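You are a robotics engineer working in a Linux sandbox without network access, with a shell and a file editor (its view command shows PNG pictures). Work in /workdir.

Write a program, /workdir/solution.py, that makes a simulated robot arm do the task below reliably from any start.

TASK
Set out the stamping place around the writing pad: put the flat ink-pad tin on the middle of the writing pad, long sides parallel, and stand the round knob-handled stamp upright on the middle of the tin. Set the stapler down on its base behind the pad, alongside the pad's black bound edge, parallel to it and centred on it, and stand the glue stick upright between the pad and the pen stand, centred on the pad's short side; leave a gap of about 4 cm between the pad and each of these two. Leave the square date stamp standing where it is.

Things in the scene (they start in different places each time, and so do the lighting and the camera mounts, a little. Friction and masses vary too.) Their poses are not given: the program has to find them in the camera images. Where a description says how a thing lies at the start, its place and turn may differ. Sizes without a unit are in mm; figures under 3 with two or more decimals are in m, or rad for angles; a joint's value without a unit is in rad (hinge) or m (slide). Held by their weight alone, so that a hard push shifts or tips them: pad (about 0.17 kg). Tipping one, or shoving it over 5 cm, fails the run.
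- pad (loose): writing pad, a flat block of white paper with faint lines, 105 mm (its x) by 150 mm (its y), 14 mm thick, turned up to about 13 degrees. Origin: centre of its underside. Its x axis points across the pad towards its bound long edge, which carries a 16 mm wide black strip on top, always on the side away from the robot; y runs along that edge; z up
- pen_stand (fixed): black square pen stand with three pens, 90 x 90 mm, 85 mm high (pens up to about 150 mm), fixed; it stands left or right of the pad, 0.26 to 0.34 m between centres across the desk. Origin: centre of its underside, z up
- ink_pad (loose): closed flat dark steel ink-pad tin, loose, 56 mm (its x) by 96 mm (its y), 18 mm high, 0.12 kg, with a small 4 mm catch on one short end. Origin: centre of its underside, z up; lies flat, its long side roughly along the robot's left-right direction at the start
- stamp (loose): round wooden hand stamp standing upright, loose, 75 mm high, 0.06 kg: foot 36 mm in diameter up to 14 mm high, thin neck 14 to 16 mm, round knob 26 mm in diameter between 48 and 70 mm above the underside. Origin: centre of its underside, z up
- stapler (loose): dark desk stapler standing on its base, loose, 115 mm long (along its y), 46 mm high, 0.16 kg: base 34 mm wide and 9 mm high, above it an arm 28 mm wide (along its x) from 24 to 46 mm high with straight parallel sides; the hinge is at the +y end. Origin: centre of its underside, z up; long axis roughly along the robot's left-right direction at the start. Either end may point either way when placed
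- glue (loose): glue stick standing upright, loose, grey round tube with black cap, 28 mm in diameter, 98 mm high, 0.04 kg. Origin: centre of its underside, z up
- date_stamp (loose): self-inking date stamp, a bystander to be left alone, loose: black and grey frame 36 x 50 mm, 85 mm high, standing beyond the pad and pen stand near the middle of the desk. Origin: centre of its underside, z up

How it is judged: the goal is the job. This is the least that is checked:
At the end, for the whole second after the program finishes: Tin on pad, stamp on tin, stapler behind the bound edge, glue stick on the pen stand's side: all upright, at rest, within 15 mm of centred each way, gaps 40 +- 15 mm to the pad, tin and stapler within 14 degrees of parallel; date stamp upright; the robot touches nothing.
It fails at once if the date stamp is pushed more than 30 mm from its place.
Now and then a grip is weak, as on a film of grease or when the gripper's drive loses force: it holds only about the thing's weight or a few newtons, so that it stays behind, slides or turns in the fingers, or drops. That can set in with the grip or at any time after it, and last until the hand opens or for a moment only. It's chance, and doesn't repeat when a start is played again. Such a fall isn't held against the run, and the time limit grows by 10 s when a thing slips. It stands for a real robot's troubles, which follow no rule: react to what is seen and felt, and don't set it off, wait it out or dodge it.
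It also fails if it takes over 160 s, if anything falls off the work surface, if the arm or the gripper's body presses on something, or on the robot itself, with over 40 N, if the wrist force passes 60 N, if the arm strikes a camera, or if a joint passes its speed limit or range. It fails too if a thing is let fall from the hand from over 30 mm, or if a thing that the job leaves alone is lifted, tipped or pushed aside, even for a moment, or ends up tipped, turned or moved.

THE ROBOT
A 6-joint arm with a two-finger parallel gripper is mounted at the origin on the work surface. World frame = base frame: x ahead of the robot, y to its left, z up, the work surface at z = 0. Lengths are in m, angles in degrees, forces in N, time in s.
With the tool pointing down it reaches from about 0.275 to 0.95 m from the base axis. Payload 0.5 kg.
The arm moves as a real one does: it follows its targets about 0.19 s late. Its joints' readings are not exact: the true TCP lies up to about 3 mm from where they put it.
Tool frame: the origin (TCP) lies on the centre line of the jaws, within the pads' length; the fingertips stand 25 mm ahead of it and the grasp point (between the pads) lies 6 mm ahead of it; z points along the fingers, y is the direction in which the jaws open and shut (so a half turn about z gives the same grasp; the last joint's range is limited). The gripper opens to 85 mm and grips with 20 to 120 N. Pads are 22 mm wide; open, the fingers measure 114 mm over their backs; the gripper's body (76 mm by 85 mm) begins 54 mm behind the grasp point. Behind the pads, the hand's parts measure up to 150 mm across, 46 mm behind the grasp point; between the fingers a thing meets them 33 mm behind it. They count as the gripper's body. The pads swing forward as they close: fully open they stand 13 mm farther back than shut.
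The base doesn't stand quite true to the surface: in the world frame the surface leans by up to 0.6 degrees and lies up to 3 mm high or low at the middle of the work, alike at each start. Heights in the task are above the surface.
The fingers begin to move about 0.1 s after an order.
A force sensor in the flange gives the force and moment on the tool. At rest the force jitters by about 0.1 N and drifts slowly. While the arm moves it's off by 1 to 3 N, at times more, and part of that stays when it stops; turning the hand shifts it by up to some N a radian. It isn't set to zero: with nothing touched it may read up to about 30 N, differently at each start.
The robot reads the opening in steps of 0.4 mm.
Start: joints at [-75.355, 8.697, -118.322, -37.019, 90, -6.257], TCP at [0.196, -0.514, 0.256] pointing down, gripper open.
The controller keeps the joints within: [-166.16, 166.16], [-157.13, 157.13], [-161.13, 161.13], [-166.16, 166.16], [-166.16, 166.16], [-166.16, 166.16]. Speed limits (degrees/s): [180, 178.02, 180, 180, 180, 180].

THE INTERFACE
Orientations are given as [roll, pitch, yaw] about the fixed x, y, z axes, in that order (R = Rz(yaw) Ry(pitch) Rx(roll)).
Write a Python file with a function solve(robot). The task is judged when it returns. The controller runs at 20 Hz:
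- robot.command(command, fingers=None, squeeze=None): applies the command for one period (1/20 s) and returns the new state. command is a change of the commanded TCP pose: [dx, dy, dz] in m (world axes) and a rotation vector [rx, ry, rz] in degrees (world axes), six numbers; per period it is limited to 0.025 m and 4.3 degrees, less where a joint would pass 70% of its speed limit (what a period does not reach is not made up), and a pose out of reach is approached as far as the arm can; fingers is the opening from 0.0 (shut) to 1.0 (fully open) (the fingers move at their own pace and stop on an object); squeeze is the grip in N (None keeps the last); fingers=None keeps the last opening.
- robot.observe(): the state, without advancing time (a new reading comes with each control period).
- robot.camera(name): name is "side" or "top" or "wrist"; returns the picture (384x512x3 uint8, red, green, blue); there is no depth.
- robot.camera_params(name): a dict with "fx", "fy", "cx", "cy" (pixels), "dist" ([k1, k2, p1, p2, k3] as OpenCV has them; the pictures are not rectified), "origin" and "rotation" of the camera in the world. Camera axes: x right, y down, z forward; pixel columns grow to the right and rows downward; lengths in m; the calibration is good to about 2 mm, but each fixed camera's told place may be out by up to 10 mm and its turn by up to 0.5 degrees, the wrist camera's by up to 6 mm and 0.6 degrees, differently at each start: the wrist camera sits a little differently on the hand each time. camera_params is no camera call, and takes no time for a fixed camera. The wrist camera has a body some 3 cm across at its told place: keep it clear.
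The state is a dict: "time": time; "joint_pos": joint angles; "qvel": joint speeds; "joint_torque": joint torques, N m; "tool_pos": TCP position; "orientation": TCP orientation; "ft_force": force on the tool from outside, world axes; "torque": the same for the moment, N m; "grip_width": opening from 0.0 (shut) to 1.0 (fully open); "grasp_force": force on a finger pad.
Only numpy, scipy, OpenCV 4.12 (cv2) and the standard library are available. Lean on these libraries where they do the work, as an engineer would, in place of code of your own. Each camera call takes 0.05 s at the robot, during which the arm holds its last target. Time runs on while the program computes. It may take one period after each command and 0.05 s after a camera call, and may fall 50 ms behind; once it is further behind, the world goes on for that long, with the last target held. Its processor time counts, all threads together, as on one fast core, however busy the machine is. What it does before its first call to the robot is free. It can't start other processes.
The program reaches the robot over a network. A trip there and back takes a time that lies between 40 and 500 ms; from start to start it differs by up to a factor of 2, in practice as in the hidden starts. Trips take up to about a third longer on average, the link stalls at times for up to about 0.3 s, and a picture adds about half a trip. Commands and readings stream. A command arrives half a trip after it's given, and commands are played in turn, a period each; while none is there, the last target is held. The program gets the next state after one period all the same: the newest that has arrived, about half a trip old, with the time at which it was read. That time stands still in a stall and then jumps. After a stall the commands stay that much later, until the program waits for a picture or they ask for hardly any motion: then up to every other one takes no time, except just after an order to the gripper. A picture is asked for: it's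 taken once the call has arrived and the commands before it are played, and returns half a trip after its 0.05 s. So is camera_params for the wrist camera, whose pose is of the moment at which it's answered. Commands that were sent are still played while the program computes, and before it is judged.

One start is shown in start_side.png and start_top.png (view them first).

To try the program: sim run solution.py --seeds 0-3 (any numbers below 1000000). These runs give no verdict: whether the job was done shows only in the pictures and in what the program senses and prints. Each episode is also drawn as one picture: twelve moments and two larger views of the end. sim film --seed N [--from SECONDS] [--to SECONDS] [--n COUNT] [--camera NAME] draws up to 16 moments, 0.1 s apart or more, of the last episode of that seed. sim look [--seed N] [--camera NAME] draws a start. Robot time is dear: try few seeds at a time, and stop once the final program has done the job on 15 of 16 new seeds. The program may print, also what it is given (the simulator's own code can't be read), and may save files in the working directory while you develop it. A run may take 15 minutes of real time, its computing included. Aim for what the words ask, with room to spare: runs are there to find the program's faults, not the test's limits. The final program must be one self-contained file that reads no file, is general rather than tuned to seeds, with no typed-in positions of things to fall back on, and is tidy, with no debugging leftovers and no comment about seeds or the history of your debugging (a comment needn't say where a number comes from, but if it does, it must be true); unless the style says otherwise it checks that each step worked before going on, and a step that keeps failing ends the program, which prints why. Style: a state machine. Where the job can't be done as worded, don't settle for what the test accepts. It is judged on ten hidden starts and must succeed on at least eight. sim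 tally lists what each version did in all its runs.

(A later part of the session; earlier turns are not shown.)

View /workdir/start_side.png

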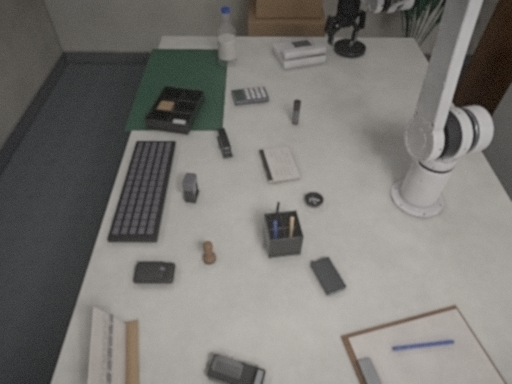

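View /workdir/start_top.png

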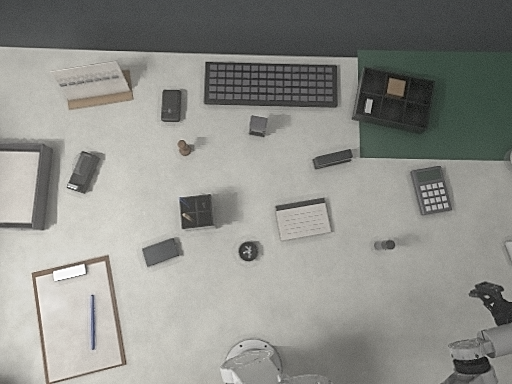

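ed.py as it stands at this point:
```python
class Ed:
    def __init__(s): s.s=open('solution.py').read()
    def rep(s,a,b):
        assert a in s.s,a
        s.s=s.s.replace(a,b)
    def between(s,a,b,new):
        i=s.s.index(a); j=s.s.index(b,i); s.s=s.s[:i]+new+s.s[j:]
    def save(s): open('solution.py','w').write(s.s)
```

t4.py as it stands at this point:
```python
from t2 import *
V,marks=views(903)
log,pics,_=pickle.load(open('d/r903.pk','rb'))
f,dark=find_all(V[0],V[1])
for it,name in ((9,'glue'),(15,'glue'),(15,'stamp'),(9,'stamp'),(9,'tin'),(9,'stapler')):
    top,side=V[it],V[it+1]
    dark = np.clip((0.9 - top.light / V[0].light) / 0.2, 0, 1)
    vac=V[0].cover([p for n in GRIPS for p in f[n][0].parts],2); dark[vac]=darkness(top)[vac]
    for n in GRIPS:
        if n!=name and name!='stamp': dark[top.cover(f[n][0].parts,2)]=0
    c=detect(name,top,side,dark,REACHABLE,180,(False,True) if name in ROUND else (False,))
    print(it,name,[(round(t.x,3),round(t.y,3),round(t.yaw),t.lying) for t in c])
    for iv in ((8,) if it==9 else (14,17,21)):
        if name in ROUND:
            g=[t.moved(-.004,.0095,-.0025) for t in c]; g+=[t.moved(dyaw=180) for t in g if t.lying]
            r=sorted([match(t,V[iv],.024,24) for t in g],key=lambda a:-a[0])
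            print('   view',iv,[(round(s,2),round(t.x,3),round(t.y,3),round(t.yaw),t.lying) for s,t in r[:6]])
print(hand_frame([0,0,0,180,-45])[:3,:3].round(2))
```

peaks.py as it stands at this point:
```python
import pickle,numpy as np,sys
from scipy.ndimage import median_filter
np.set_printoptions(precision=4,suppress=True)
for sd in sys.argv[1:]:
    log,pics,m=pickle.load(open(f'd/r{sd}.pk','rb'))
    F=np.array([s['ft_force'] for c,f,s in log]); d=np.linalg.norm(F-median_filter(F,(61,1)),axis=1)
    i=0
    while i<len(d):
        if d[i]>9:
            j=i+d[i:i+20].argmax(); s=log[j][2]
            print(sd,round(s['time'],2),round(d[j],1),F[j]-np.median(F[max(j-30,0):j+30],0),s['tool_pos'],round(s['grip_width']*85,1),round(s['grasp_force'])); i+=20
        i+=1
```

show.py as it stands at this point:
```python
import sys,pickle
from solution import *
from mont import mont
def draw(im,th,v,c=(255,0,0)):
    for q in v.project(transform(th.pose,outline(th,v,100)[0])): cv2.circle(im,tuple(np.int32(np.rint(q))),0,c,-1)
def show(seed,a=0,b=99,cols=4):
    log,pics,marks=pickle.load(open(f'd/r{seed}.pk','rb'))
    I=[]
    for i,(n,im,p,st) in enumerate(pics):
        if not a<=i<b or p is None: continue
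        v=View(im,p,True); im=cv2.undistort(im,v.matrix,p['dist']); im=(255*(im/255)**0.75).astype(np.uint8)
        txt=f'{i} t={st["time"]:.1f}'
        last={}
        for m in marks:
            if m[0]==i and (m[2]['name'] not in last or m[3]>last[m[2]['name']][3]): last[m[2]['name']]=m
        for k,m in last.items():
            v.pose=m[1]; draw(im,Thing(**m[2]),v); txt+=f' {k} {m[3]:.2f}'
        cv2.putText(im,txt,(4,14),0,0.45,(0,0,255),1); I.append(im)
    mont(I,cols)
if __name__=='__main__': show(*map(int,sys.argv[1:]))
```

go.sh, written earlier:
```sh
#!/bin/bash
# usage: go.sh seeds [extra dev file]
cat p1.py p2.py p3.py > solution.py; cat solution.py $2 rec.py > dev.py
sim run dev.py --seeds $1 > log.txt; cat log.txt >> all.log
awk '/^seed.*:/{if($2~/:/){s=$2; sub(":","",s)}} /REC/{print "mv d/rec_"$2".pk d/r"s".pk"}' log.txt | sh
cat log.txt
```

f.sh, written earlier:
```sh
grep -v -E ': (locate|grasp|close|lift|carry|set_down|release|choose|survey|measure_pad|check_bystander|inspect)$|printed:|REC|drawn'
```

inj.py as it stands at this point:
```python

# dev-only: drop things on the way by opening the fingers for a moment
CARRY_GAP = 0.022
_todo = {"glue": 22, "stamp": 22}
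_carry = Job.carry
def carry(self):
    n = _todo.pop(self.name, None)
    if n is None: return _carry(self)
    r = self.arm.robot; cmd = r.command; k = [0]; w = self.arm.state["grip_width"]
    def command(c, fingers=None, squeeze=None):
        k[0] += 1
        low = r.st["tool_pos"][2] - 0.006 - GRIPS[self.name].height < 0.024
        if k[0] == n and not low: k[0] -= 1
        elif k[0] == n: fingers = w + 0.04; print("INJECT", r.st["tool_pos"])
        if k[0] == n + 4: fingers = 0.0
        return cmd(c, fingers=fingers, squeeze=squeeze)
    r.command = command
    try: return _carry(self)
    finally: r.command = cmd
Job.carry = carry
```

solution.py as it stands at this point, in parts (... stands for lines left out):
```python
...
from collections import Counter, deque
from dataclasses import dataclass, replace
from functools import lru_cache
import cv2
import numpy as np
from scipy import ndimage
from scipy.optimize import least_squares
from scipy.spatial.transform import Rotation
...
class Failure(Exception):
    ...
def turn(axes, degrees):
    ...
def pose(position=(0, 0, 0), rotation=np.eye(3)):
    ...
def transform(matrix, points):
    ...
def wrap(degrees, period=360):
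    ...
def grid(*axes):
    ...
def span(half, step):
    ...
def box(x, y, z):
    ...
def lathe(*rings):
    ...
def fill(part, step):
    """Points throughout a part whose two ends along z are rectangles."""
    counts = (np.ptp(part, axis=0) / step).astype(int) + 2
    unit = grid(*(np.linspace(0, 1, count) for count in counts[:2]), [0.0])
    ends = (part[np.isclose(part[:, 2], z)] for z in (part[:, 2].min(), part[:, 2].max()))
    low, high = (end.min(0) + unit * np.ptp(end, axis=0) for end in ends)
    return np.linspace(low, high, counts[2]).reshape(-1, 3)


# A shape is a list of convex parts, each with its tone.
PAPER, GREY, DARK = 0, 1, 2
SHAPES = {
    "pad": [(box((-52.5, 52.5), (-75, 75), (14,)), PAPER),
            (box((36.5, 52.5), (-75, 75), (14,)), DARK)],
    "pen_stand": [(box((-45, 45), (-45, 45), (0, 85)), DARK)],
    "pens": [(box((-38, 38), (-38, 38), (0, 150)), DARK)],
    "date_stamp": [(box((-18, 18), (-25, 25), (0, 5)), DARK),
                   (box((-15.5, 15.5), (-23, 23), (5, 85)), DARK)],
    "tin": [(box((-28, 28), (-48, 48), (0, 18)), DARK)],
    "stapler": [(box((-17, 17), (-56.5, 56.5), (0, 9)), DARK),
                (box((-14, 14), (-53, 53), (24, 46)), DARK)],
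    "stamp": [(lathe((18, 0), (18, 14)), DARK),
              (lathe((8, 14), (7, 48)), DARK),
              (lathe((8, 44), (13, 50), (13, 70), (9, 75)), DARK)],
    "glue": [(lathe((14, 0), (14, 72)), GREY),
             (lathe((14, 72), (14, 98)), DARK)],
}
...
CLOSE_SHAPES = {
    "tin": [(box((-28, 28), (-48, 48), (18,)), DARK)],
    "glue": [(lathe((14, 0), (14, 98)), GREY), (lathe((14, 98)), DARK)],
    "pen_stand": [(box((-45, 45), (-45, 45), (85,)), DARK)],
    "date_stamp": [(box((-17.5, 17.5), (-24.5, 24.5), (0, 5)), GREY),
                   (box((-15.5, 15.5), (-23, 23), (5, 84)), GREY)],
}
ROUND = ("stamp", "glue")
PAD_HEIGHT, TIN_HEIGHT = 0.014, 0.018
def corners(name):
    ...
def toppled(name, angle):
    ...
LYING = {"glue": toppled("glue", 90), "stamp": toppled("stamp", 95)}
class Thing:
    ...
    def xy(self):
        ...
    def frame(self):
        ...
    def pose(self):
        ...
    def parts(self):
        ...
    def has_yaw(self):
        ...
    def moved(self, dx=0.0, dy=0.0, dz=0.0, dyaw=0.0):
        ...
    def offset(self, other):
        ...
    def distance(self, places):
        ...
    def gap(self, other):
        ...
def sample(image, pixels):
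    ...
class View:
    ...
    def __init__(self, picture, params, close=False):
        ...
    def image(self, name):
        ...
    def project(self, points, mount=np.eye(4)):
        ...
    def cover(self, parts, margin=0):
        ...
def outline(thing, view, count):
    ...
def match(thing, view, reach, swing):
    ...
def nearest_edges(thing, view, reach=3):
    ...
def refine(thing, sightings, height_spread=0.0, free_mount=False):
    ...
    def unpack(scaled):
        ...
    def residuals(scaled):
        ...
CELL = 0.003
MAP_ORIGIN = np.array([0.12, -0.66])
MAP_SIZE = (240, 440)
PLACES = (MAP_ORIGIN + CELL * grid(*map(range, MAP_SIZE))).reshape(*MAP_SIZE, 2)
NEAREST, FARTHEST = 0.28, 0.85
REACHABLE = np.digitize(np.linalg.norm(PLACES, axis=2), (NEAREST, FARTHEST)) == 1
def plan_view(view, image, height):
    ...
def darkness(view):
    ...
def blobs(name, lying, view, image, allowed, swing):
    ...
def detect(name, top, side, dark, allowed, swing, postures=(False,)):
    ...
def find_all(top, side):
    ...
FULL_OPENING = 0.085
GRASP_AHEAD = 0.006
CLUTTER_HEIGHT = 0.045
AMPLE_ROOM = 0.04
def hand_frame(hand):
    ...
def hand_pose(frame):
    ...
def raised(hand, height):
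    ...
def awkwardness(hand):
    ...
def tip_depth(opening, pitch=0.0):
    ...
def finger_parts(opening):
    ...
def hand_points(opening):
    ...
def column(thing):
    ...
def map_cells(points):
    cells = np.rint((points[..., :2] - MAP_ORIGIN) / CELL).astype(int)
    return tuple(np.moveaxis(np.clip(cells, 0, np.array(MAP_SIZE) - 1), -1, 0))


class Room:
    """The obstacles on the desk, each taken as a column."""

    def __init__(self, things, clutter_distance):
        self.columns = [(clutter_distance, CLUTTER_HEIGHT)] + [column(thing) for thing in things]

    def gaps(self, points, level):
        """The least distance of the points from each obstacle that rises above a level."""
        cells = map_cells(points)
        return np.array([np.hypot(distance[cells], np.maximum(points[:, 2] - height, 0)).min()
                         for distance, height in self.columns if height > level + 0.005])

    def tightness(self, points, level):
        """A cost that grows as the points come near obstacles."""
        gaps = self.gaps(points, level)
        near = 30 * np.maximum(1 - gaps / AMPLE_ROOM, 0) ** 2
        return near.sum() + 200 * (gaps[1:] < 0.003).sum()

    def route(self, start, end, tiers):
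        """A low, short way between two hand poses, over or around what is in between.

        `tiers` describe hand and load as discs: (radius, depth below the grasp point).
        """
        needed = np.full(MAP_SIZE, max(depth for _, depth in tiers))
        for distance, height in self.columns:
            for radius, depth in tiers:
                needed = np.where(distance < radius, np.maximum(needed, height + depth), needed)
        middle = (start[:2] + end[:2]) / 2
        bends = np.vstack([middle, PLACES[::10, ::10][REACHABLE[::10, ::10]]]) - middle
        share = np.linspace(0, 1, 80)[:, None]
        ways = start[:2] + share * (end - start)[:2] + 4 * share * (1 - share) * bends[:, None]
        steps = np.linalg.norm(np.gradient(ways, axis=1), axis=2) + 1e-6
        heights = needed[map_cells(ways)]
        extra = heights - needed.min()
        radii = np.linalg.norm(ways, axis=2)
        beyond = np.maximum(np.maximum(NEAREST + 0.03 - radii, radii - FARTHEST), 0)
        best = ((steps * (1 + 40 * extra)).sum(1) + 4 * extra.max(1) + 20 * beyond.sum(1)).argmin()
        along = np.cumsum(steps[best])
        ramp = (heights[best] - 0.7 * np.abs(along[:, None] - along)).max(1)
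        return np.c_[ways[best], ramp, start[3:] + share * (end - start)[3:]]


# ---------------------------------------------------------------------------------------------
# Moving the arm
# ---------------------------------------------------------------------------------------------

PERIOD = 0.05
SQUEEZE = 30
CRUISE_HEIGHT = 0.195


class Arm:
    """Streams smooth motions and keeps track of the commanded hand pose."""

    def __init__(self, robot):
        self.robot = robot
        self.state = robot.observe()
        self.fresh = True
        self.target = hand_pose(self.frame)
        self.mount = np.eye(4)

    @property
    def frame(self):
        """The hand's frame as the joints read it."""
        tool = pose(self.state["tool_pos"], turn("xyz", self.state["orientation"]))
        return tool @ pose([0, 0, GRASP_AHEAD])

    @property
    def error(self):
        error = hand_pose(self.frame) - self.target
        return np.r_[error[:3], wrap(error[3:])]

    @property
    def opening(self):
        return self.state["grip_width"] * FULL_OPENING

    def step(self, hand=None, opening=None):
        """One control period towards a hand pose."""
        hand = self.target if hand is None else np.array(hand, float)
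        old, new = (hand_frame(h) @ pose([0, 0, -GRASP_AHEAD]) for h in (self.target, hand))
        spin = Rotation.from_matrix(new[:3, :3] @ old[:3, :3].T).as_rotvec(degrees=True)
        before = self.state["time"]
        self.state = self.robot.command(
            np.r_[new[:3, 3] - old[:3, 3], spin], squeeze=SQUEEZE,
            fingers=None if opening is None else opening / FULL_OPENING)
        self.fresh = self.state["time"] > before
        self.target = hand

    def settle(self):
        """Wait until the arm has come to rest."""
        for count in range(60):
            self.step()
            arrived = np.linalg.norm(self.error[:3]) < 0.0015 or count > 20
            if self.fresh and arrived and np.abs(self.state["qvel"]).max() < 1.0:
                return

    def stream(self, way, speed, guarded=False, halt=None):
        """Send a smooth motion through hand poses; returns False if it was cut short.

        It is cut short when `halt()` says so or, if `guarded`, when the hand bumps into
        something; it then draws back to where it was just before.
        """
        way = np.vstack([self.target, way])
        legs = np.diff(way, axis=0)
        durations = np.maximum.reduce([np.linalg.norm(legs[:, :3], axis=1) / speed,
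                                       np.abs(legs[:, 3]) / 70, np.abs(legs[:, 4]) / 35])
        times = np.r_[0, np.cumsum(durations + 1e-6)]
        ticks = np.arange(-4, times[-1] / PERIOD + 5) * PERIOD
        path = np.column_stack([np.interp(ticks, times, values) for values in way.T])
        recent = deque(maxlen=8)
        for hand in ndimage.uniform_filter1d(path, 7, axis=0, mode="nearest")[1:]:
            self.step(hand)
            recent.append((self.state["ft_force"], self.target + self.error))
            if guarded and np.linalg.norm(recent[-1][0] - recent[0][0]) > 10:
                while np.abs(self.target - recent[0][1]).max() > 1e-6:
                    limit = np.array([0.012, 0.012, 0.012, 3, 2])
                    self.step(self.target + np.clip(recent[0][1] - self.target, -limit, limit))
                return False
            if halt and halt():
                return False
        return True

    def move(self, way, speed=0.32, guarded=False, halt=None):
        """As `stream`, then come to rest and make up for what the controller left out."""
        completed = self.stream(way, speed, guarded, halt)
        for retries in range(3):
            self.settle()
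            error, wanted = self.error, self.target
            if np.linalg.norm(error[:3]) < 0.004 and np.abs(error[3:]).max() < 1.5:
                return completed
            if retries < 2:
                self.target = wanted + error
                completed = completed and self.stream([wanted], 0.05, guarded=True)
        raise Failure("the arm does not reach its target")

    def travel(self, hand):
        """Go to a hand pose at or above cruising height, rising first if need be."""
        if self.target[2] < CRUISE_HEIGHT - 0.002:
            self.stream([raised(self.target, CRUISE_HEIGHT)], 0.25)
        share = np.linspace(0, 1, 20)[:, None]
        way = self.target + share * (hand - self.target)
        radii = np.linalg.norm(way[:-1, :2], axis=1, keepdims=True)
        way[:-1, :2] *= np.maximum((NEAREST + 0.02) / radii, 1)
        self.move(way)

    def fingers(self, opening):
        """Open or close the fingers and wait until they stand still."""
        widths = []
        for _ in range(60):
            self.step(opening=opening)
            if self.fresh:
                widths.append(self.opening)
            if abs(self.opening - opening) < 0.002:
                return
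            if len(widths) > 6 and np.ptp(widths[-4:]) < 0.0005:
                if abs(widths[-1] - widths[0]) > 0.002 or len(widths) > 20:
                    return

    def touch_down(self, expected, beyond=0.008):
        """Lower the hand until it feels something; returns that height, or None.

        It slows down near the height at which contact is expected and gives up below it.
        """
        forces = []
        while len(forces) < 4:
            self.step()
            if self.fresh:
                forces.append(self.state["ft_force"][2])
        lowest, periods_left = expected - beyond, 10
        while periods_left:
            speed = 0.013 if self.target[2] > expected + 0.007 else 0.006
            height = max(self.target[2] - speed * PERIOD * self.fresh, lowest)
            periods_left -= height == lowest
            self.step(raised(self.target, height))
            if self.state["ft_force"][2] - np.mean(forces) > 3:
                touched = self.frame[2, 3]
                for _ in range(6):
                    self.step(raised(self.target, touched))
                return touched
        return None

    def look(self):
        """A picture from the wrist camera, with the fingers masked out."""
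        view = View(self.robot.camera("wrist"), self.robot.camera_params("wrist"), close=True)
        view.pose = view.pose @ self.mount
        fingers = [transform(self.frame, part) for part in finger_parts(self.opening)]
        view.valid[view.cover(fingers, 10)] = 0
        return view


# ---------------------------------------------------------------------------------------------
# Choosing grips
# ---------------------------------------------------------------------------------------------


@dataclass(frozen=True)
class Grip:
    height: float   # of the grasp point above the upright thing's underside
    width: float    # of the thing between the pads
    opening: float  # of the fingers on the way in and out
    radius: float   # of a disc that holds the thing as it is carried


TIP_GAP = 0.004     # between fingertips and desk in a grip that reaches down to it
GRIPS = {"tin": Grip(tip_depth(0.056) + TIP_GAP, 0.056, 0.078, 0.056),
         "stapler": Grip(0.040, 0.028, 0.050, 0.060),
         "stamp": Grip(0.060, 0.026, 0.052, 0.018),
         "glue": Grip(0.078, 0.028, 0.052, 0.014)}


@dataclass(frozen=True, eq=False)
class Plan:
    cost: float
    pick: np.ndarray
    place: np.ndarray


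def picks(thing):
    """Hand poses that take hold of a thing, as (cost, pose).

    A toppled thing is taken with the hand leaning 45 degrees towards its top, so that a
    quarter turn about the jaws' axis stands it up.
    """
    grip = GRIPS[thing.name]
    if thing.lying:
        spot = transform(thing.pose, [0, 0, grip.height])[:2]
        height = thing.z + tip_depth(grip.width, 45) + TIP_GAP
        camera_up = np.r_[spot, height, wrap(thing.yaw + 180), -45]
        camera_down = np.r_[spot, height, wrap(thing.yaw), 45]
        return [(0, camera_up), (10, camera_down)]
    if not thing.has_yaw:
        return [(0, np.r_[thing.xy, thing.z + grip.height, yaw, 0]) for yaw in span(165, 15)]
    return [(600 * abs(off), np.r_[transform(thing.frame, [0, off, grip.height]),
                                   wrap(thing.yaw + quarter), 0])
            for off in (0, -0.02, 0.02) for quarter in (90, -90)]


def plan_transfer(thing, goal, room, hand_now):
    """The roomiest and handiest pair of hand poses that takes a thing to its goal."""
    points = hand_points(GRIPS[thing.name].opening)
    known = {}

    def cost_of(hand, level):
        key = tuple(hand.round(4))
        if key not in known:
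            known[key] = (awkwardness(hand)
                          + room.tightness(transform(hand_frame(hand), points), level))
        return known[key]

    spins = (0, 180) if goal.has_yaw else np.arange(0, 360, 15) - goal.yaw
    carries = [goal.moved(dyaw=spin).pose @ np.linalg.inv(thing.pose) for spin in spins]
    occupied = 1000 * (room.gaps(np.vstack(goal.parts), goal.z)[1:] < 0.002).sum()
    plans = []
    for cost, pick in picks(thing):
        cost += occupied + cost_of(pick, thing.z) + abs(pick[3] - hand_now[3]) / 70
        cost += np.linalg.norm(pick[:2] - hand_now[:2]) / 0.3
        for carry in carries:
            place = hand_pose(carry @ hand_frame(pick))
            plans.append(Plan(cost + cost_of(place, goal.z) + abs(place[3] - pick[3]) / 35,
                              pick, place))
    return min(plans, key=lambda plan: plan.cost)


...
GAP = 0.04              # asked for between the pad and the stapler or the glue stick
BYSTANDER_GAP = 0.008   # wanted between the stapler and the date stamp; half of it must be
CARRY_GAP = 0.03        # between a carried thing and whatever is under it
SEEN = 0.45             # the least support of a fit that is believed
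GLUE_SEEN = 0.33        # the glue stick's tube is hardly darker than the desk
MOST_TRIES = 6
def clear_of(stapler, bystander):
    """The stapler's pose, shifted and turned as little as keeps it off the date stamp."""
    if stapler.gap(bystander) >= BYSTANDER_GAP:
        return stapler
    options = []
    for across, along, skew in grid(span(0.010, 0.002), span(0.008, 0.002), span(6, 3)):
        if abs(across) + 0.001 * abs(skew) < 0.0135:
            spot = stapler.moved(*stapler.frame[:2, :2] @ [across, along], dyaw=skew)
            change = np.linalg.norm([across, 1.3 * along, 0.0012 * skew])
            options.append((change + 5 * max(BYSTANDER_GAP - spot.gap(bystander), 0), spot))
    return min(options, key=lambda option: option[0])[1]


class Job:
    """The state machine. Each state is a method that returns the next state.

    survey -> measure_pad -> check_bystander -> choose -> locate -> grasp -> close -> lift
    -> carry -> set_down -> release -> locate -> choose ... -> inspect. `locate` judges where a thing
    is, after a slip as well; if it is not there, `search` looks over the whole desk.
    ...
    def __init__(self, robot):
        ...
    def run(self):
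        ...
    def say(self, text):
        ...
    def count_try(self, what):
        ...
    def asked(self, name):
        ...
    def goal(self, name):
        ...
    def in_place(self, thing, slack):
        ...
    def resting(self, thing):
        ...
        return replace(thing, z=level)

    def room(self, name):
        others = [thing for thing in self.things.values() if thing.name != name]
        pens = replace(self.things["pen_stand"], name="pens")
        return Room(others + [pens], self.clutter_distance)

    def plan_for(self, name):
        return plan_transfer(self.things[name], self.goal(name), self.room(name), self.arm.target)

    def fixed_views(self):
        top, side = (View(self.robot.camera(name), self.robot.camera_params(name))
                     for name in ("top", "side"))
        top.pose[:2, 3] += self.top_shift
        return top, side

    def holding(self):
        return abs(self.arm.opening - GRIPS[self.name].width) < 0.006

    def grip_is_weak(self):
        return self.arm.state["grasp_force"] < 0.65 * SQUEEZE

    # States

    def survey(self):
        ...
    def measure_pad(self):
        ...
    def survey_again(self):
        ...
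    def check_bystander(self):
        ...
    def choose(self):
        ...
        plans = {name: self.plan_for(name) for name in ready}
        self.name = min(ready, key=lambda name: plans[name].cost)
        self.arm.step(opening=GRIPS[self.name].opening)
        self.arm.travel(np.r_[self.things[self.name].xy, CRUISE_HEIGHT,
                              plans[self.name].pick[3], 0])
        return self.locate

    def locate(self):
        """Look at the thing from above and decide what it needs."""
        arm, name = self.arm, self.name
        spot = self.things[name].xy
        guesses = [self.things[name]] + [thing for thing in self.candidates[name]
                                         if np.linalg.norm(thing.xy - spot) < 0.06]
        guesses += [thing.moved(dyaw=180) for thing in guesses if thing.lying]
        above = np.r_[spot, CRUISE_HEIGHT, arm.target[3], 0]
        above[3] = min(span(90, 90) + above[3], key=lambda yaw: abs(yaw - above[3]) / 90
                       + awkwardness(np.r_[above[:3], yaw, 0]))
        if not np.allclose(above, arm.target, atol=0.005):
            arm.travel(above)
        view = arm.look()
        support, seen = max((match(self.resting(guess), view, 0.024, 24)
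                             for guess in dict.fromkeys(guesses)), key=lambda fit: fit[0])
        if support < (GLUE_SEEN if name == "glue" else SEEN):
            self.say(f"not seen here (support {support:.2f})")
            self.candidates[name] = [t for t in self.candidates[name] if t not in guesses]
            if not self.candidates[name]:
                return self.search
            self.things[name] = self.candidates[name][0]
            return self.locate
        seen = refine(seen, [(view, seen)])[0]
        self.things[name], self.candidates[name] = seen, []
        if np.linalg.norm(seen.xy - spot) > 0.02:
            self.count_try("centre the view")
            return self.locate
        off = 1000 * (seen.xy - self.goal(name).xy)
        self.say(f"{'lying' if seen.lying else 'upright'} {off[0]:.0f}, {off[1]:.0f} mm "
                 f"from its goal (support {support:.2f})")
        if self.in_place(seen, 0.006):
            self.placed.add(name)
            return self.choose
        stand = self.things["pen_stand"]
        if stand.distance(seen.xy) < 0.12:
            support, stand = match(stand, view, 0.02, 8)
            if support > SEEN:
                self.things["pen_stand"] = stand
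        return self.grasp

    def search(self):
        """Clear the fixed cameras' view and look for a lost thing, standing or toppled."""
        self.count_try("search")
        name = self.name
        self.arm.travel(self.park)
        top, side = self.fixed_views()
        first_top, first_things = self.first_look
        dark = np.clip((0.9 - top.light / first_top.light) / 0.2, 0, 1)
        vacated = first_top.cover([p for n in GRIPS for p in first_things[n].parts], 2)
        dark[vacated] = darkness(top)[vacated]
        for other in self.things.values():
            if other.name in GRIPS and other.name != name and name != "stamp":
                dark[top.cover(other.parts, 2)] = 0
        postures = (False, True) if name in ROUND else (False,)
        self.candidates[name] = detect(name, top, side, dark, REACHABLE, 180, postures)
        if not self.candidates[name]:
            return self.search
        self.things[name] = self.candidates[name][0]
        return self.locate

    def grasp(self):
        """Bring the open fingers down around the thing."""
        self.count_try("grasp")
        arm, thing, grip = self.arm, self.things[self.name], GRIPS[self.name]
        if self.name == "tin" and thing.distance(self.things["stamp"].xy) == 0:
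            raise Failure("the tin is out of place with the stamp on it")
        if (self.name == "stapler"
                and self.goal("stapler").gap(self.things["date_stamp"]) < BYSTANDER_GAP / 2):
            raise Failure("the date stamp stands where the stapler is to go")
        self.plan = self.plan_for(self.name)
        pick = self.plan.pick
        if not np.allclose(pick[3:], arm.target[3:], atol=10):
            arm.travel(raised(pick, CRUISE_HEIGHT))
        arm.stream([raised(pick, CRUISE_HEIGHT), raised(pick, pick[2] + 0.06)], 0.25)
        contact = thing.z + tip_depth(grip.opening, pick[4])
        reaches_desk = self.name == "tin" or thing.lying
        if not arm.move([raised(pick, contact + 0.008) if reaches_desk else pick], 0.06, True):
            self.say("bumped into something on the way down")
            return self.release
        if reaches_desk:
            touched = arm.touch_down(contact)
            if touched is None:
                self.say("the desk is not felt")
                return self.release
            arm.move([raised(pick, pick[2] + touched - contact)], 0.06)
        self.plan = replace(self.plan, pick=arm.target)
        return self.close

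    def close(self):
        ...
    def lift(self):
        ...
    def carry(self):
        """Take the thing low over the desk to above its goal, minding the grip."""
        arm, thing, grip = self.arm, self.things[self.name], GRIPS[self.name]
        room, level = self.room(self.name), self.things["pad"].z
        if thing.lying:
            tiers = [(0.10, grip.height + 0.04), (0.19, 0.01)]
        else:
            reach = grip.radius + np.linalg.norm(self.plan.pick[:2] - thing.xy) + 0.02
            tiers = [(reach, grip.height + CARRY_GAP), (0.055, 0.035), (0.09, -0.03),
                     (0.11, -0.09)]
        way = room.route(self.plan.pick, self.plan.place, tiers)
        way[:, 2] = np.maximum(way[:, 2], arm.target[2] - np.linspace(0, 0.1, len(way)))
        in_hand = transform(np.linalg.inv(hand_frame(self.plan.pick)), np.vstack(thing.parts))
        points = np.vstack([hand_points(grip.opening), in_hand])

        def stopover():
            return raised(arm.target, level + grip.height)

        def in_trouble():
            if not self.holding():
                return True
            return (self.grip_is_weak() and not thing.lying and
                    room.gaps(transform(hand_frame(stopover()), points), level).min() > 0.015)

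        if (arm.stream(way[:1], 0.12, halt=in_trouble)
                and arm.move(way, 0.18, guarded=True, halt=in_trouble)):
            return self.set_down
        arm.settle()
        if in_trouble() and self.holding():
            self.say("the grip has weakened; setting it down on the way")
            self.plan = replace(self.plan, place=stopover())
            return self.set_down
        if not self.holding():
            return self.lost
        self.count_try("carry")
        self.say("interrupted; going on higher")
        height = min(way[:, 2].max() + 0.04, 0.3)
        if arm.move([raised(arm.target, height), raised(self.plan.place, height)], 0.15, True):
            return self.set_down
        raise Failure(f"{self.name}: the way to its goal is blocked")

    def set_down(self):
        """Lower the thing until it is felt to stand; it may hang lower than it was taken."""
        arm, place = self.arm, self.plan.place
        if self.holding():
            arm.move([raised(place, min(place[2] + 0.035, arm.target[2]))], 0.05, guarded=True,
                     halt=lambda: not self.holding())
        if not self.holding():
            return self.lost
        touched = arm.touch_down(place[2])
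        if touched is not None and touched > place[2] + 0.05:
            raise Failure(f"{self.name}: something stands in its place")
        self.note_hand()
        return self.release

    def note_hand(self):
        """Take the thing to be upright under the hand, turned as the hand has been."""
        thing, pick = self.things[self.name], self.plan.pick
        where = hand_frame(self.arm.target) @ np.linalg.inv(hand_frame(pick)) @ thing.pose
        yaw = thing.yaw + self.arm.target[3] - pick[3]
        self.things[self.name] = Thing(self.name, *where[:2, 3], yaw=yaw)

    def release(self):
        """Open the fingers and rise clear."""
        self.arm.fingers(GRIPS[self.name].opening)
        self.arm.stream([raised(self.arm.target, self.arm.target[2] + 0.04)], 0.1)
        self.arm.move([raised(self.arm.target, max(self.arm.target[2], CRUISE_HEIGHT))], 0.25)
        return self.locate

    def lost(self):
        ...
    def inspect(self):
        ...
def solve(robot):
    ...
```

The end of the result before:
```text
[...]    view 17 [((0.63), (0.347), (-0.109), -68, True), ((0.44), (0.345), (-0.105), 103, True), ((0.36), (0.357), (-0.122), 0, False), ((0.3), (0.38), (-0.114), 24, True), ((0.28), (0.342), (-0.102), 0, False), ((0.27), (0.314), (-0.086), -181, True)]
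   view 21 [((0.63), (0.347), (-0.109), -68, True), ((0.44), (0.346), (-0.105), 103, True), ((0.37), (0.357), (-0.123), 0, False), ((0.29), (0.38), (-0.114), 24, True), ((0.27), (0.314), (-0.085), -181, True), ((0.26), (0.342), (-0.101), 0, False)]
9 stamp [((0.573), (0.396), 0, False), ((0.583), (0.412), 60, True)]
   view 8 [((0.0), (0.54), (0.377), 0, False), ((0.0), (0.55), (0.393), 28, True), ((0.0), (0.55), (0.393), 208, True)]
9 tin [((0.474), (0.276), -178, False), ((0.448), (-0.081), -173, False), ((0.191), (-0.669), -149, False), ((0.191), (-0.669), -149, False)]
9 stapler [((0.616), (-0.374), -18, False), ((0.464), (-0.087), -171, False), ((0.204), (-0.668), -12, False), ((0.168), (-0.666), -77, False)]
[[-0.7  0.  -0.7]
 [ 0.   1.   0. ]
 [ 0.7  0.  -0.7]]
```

```bash
cd /workdir; python3 - <<'E'
from ed import Ed
e=Ed()
e.rep("(14, 0), (14, 72)","(14, 0), (14, 66)"); e.rep("(14, 72), (14, 98)","(14, 66), (14, 98)")
e.between("        spot = self.things[name].xy","        above = np.r_",'''        guess = self.resting(self.things[name])
        spot = guess.xy
''')
e.between("        support, seen = max((match(","        if support < (GLUE",'''        support, seen = max((match(guess.moved(dyaw=half), view, 0.024, 24)
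                             for half in ((0, 180) if guess.lying else (0,))),
                            key=lambda fit: fit[0])
''')
e.rep('''            self.candidates[name] = [t for t in self.candidates[name] if t not in guesses]
''','''            self.candidates[name] = self.candidates[name][1:3]
''')
e.save()
E
python3 t4.py | sed 's/np.float64//g' | head -6
sed -i 's/n + 4: fingers/n + 9: fingers/; s/w + 0.04/w + 0.06/' inj.py
./go.sh 3 inj.py | sh f.sh;  python3 peaks.py 3
```

```text
9 glue [((0.462), (-0.081), 97, True), ((0.452), (-0.043), 0, False), ((0.435), (0.088), 0, False), ((0.204), (-0.63), 0, False), ((0.21), (-0.618), 0, False), ((0.201), (-0.637), -98, True), ((0.192), (-0.65), -75, True), ((0.171), (-0.66), 12, True)]
   view 8 [((0.46), (0.466), (-0.041), 0, False), ((0.39), (0.463), (-0.073), 96, True), ((0.28), (0.458), (-0.071), 281, True), ((0.04), (0.404), (0.071), 0, False), ((0.0), (0.171), (-0.65), 0, False), ((0.0), (0.177), (-0.638), 0, False)]
15 glue [((0.348), (-0.114), -72, True), ((0.435), (0.089), 0, False), ((0.339), (-0.087), 0, False), ((0.499), (-0.076), -82, True), ((0.486), (-0.041), 0, False), ((0.501), (-0.09), 95, True), ((0.78), (-0.32), 0, False), ((0.195), (-0.668), 78, True)]
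   view 14 [((0.48), (0.493), (-0.036), 0, False), ((0.48), (0.497), (-0.068), 100, True), ((0.47), (0.497), (-0.068), 100, True), ((0.44), (0.351), (-0.121), 109, True), ((0.36), (0.497), (-0.065), 280, True), ((0.35), (0.496), (-0.066), -80, True)]
   view 17 [((0.52), (0.497), (-0.064), 96, True), ((0.52), (0.496), (-0.064), 97, True), ((0.41), (0.35), (-0.117), 114, True), ((0.41), (0.341), (-0.097), -68, True), ((0.37), (0.497), (-0.063), 276, True), ((0.37), (0.496), (-0.063), -83, True)]
   view 21 [((0.53), (0.496), (-0.064), 97, True), ((0.53), (0.497), (-0.063), 97, True), ((0.42), (0.35), (-0.117), 115, True), ((0.42), (0.341), (-0.097), -68, True), ((0.37), (0.497), (-0.063), -83, True), ((0.37), (0.497), (-0.063), 276, True)]
seed 3: ran (86.33 s, 6.27 s of it while the program computed)
  peaks (forces smoothed over 0.04 s; joint_speed as a share of its limit): {'wrist_N': 9.52, 'joint_speed': 0.37}
      14.9 s  glue: upright -87, -315 mm from its goal (support 0.63)
    INJECT [ 0.3592 -0.3935  0.1072]
      21.6 s  glue: lost
      22.1 s  glue: search
      30.1 s  glue: upright -58, -178 mm from its goal (support 0.52)
      33.6 s  glue: missed: the fingers closed to 0 mm
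      33.6 s  glue: lost
      34.2 s  glue: search
      40.8 s  glue: upright -58, -177 mm from its goal (support 0.54)
      44.4 s  glue: missed: the fingers closed to 0 mm
      44.4 s  glue: lost
      45.0 s  glue: search
      51.7 s  glue: upright -58, -178 mm from its goal (support 0.53)
      55.3 s  glue: missed: the fingers closed to 0 mm
      55.3 s  glue: lost
      55.9 s  glue: search
      62.8 s  glue: upright -58, -178 mm from its goal (support 0.52)
      66.4 s  glue: missed: the fingers closed to 0 mm
      66.4 s  glue: lost
      66.9 s  glue: search
      73.6 s  glue: upright -58, -178 mm from its goal (support 0.52)
      77.1 s  glue: missed: the fingers closed to 0 mm
      77.1 s  glue: lost
      77.7 s  glue: search
      84.6 s  glue: upright -58, -178 mm from its goal (support 0.53)
    Stopped: glue: 'grasp' did not succeed in 6 tries
1 run
3 12.21 10.2 [-2.7067  1.9522  9.6629] [ 0.4556 -0.2364  0.0365] 0.0 5
```

```bash
cd /workdir; cp d/r3.pk d/r904.pk; python3 show.py 3 8 12 2
```

View /workdir/m.png

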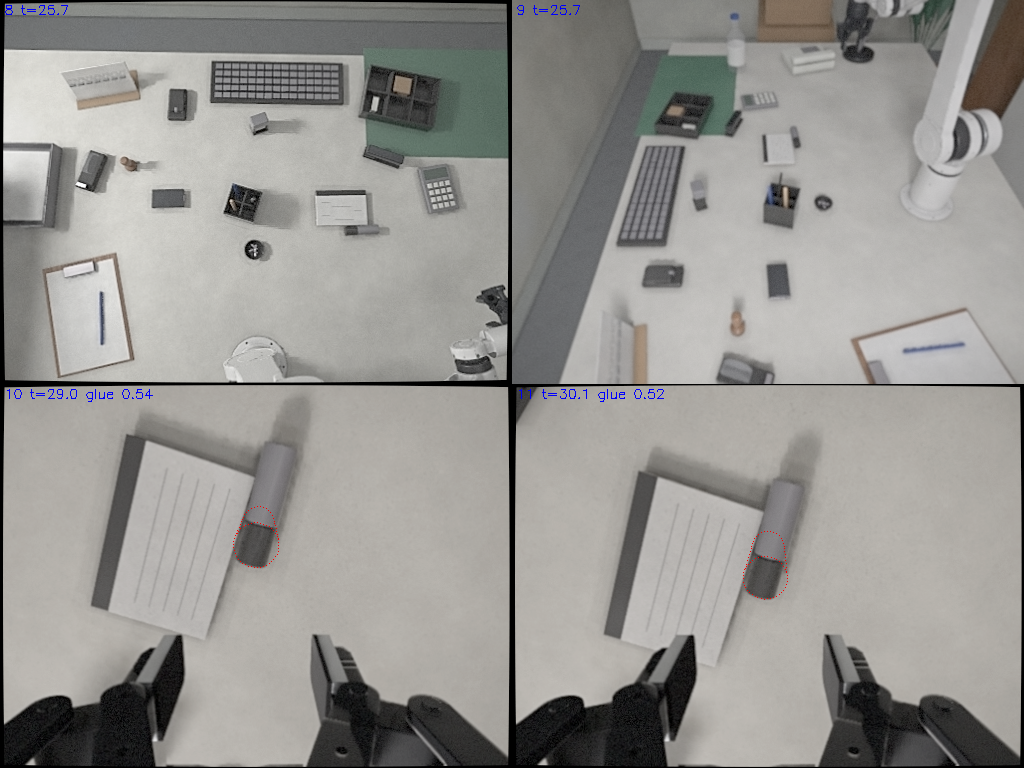

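```bash
cd /workdir; python3 - <<'E'
from ed import Ed
e=Ed()
e.rep('''    pick: np.ndarray
    place: np.ndarray
''','''    pick: np.ndarray
    place: np.ndarray
    result: Thing
''')
e.between("def picks(thing):","    if not thing.has_yaw:\n        return [(0, np.r_",'''def picks(thing, goal):
    """Hand poses that take hold of a thing, as (cost, pose).

    A toppled thing that is to be stood up is taken with the hand leaning 45 degrees towards
    its top, so that a quarter turn about the jaws' axis rights it.
    """
    grip = GRIPS[thing.name]
    if thing.lying:
        spot = transform(thing.pose, [0, 0, grip.height - 0.015 * goal.lying])[:2]
        pitch = 0 if goal.lying else 45
        height = thing.z + tip_depth(grip.width, pitch) + TIP_GAP
        camera_up = np.r_[spot, height, wrap(thing.yaw + 180), -pitch]
        camera_down = np.r_[spot, height, wrap(thing.yaw), pitch]
        return [(0, camera_up), (pitch / 4, camera_down)]
''')
e.between("    carries = [goal.moved","    occupied =","    results = [goal.moved(dyaw=spin) for spin in spins]\n    carries = [result.pose @ np.linalg.inv(thing.pose) for result in results]\n")
e.rep("for cost, pick in picks(thing):","for cost, pick in picks(thing, goal):")
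e.rep("        for carry in carries:","        for carry, result in zip(carries, results):")
e.rep("                              pick, place))","                              pick, place, result))")
e.rep("TIP_GAP = 0.004 ","TIP_GAP = 0.003 ")
e.rep('''    def route(self''','''    def open_space(self, near):
        """A place with free desk all around it, handy for the arm and close to another."""
        free = np.min([distance for distance, _ in self.columns], axis=0)
        off_reach = np.abs(np.linalg.norm(PLACES, axis=2) - 0.5)
        cost = (np.linalg.norm(PLACES - near, axis=2) + 10 * np.maximum(0.1 - free, 0)
                + 10 * np.maximum(off_reach - 0.12, 0) + 10 * np.maximum(0.3 - PLACES[..., 0], 0))
        return PLACES.reshape(-1, 2)[cost.argmin()]

    def route(self''')
e.between("    def plan_for(","    def fixed_views",'''    def plan_for(self, name):
        """The next transfer: to the goal, or first into the open if it lies hemmed in."""
        thing, room = self.things[name], self.room(name)
        plan = plan_transfer(thing, self.goal(name), room, self.arm.target)
        if thing.lying and plan.cost > 100:
            x, y = room.open_space(thing.xy)
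            across = np.degrees(np.arctan2(y, x)) + 90
            spot = Thing(name, x, y, self.things["pad"].z, across, lying=True)
            return plan_transfer(thing, spot, room, self.arm.target)
        return plan

''')
e.between("    def locate(self):","        seen = refine(seen",'''    def locate(self):
        """Look at the thing from above and decide what it needs."""
        name, guess = self.name, self.resting(self.things[self.name])
        view = self.look_from_above(guess.xy)
        support, seen = match(guess, view, 0.024, 24)
        if support < (GLUE_SEEN if name == "glue" else SEEN):
            self.say(f"not seen here (support {support:.2f})")
            self.candidates[name] = self.candidates[name][1:3]
            if not self.candidates[name]:
                return self.search
            self.things[name] = self.candidates[name][0]
            return self.locate
''')
e.rep("np.linalg.norm(seen.xy - spot) > 0.02","np.linalg.norm(seen.xy - guess.xy) > 0.02")
e.rep('''    def holding(self):''','''    def look_from_above(self, spot):
        arm = self.arm
        hands = [np.r_[spot, CRUISE_HEIGHT, arm.target[3] + more, 0] for more in (0, 60, -60)]
        hand = min(hands, key=lambda hand: awkwardness(hand) // 100)
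        if not np.allclose(hand, arm.target, atol=0.021):
            arm.travel(hand)
        return arm.look()

    def holding(self):''')
e.rep('''        self.things[name] = self.candidates[name][0]
        return self.locate

    def grasp''','''        return self.identify

    def identify(self):
        """Tell how a found thing stands or lies: only the true pose fits two viewpoints."""
        name, candidates = self.name, self.candidates[self.name]
        spot = candidates[0].xy
        near = [self.resting(t) for t in candidates if np.linalg.norm(t.xy - spot) < 0.08]
        self.candidates[name] = [t for t in candidates if np.linalg.norm(t.xy - spot) >= 0.08]
        self.arm.step(opening=FULL_OPENING)
        jaws = hand_frame(self.arm.target)[:2, 1]
        aside = self.look_from_above(spot + 0.1 * jaws * np.sign(jaws @ spot))
        above = self.look_from_above(spot)
        self.arm.step(opening=GRIPS[name].opening)
        fits = []
        for guess in near + [thing.moved(dyaw=180) for thing in near if thing.lying]:
            support, seen = match(guess, above, 0.024, 16)
            fits.append((min(support, match(seen, aside, 0.004, 3)[0]), seen))
        support, seen = max(fits, key=lambda fit: fit[0])
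        if support < GLUE_SEEN:
            self.say(f"not seen here (support {support:.2f})")
            return self.identify if self.candidates[name] else self.search
        self.things[name], self.candidates[name] = seen, []
        return self.locate

    def grasp''')
e.between("        contact = thing.z + tip_depth","        self.plan = replace(self.plan, pick=arm.target)",'''        contact = thing.z + tip_depth(grip.opening, pick[4])
        reaches_desk = self.name == "tin" or thing.lying
        by_pad = 0 < self.things["pad"].distance(pick[:2]) < grip.opening / 2 + 0.02
        ledge = PAD_HEIGHT if by_pad else 0
        first = raised(pick, contact + ledge + 0.008) if reaches_desk else pick
        if not arm.move([first], 0.06, guarded=True):
            self.say("bumped into something on the way down")
            return self.release
        if reaches_desk:
            touched = arm.touch_down(contact + ledge, ledge + 0.008)
            if touched is None:
                self.say("the desk is not felt")
                return self.release
            arm.move([raised(pick, pick[2] + touched - contact)], 0.06)
''')
e.between("        if thing.lying:\n            tiers","        way = room.route",'''        depth = self.plan.pick[2] - thing.z
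        in_hand = transform(np.linalg.inv(hand_frame(self.plan.pick)), np.vstack(thing.parts))
        if thing.lying and not self.plan.result.lying:
            tiers = [(0.10, grip.height + 0.04), (0.19, 0.01)]
        else:
            radius = np.linalg.norm(in_hand[:, :2], axis=1).max() + 0.02
            tiers = [(radius, depth + CARRY_GAP), (0.055, 0.035), (0.09, -0.03), (0.11, -0.09)]
''')
e.rep('''        in_hand = transform(np.linalg.inv(hand_frame(self.plan.pick)), np.vstack(thing.parts))
        points =''','''        points =''')
e.rep("raised(arm.target, level + grip.height)","raised(arm.target, level + depth)")
e.rep('''            self.plan = replace(self.plan, place=stopover())
''','''            moved = hand_frame(stopover()) @ np.linalg.inv(hand_frame(self.plan.pick))
            yaw = thing.yaw + stopover()[3] - self.plan.pick[3]
            result = Thing(self.name, *(moved @ thing.frame)[:3, 3], yaw)
            self.plan = replace(self.plan, place=stopover(), result=result)
''')
e.between("        self.note_hand()","    def release(",'''        self.things[self.name] = self.plan.result
        return self.release

''')
e.rep("    radius: float   # of a disc that holds the thing as it is carried\n","")
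e.rep("0.078, 0.056)","0.078)");e.rep("0.050, 0.060)","0.050)");e.rep("0.052, 0.018)","0.052)");e.rep("0.052, 0.014)","0.052)")
e.rep("`search` looks over the whole desk.","`search` and `identify` find it.")
e.save()
E
cat >> inj.py <<'E'
_pf = Job.plan_for
def plan_for(self, name):
    p = _pf(self, name)
    if self.things[name].lying: print("PLAN", round(p.cost), p.pick, p.place, p.result.lying)
    return p
Job.plan_for = plan_for
E
./go.sh 3 inj.py | sh f.sh;  python3 peaks.py 3
```

```text
seed 3: ran (126.66 s, 1.75 s of it while the program computed)
  peaks (forces smoothed over 0.04 s; joint_speed as a share of its limit): {'wrist_N': 22.41, 'joint_speed': 0.39}
      14.7 s  glue: upright -87, -314 mm from its goal (support 0.61)
    INJECT [ 0.3592 -0.3928  0.1071]
      20.9 s  glue: the grip has weakened; setting it down on the way
      24.7 s  glue: upright -88, -275 mm from its goal (support 0.62)
      38.8 s  glue: upright 3, -1 mm from its goal (support 0.56)
      41.3 s  tin: upright 15, 520 mm from its goal (support 0.79)
      61.2 s  tin: upright 2, -1 mm from its goal (support 0.76)
      64.7 s  stamp: upright 114, 643 mm from its goal (support 0.68)
      68.3 s  stamp: the grip does not hold (0% of it has moved in the picture, 5 N)
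      71.8 s  stamp: upright 113, 641 mm from its goal (support 0.69)
    INJECT [0.5766 0.3767 0.0891]
      78.3 s  stamp: lost
      78.9 s  stamp: search
      83.5 s  stamp: identify
      90.4 s  stamp: upright 120, 567 mm from its goal (support 0.58)
     105.8 s  stamp: upright 1, 1 mm from its goal (support 0.68)
     107.7 s  stapler: upright 50, -136 mm from its goal (support 0.84)
     122.5 s  stapler: upright 2, -1 mm from its goal (support 0.86)
     125.0 s  pad: everything is in place
1 run
3 22.3 22.9 [-3.5395  2.75   22.4103] [ 0.3583 -0.3781  0.1063] 26.6 31
3 36.57 12.8 [-1.8475  0.7318 12.6038] [ 0.4499 -0.1069  0.0825] 27.3 33
3 46.06 18.6 [-8.3814 -4.4489 15.9532] [0.4699 0.2843 0.0138] 78.0 8
3 47.26 18.2 [-1.907  -1.4949 18.0252] [0.4701 0.2843 0.0239] 54.9 31
3 58.78 9.3 [-1.5624  1.04    9.0816] [ 0.4561 -0.2362  0.0366] 54.9 34
3 103.64 9.9 [-2.4318  1.5195  9.4249] [ 0.4578 -0.237   0.0962] 24.4 30
```

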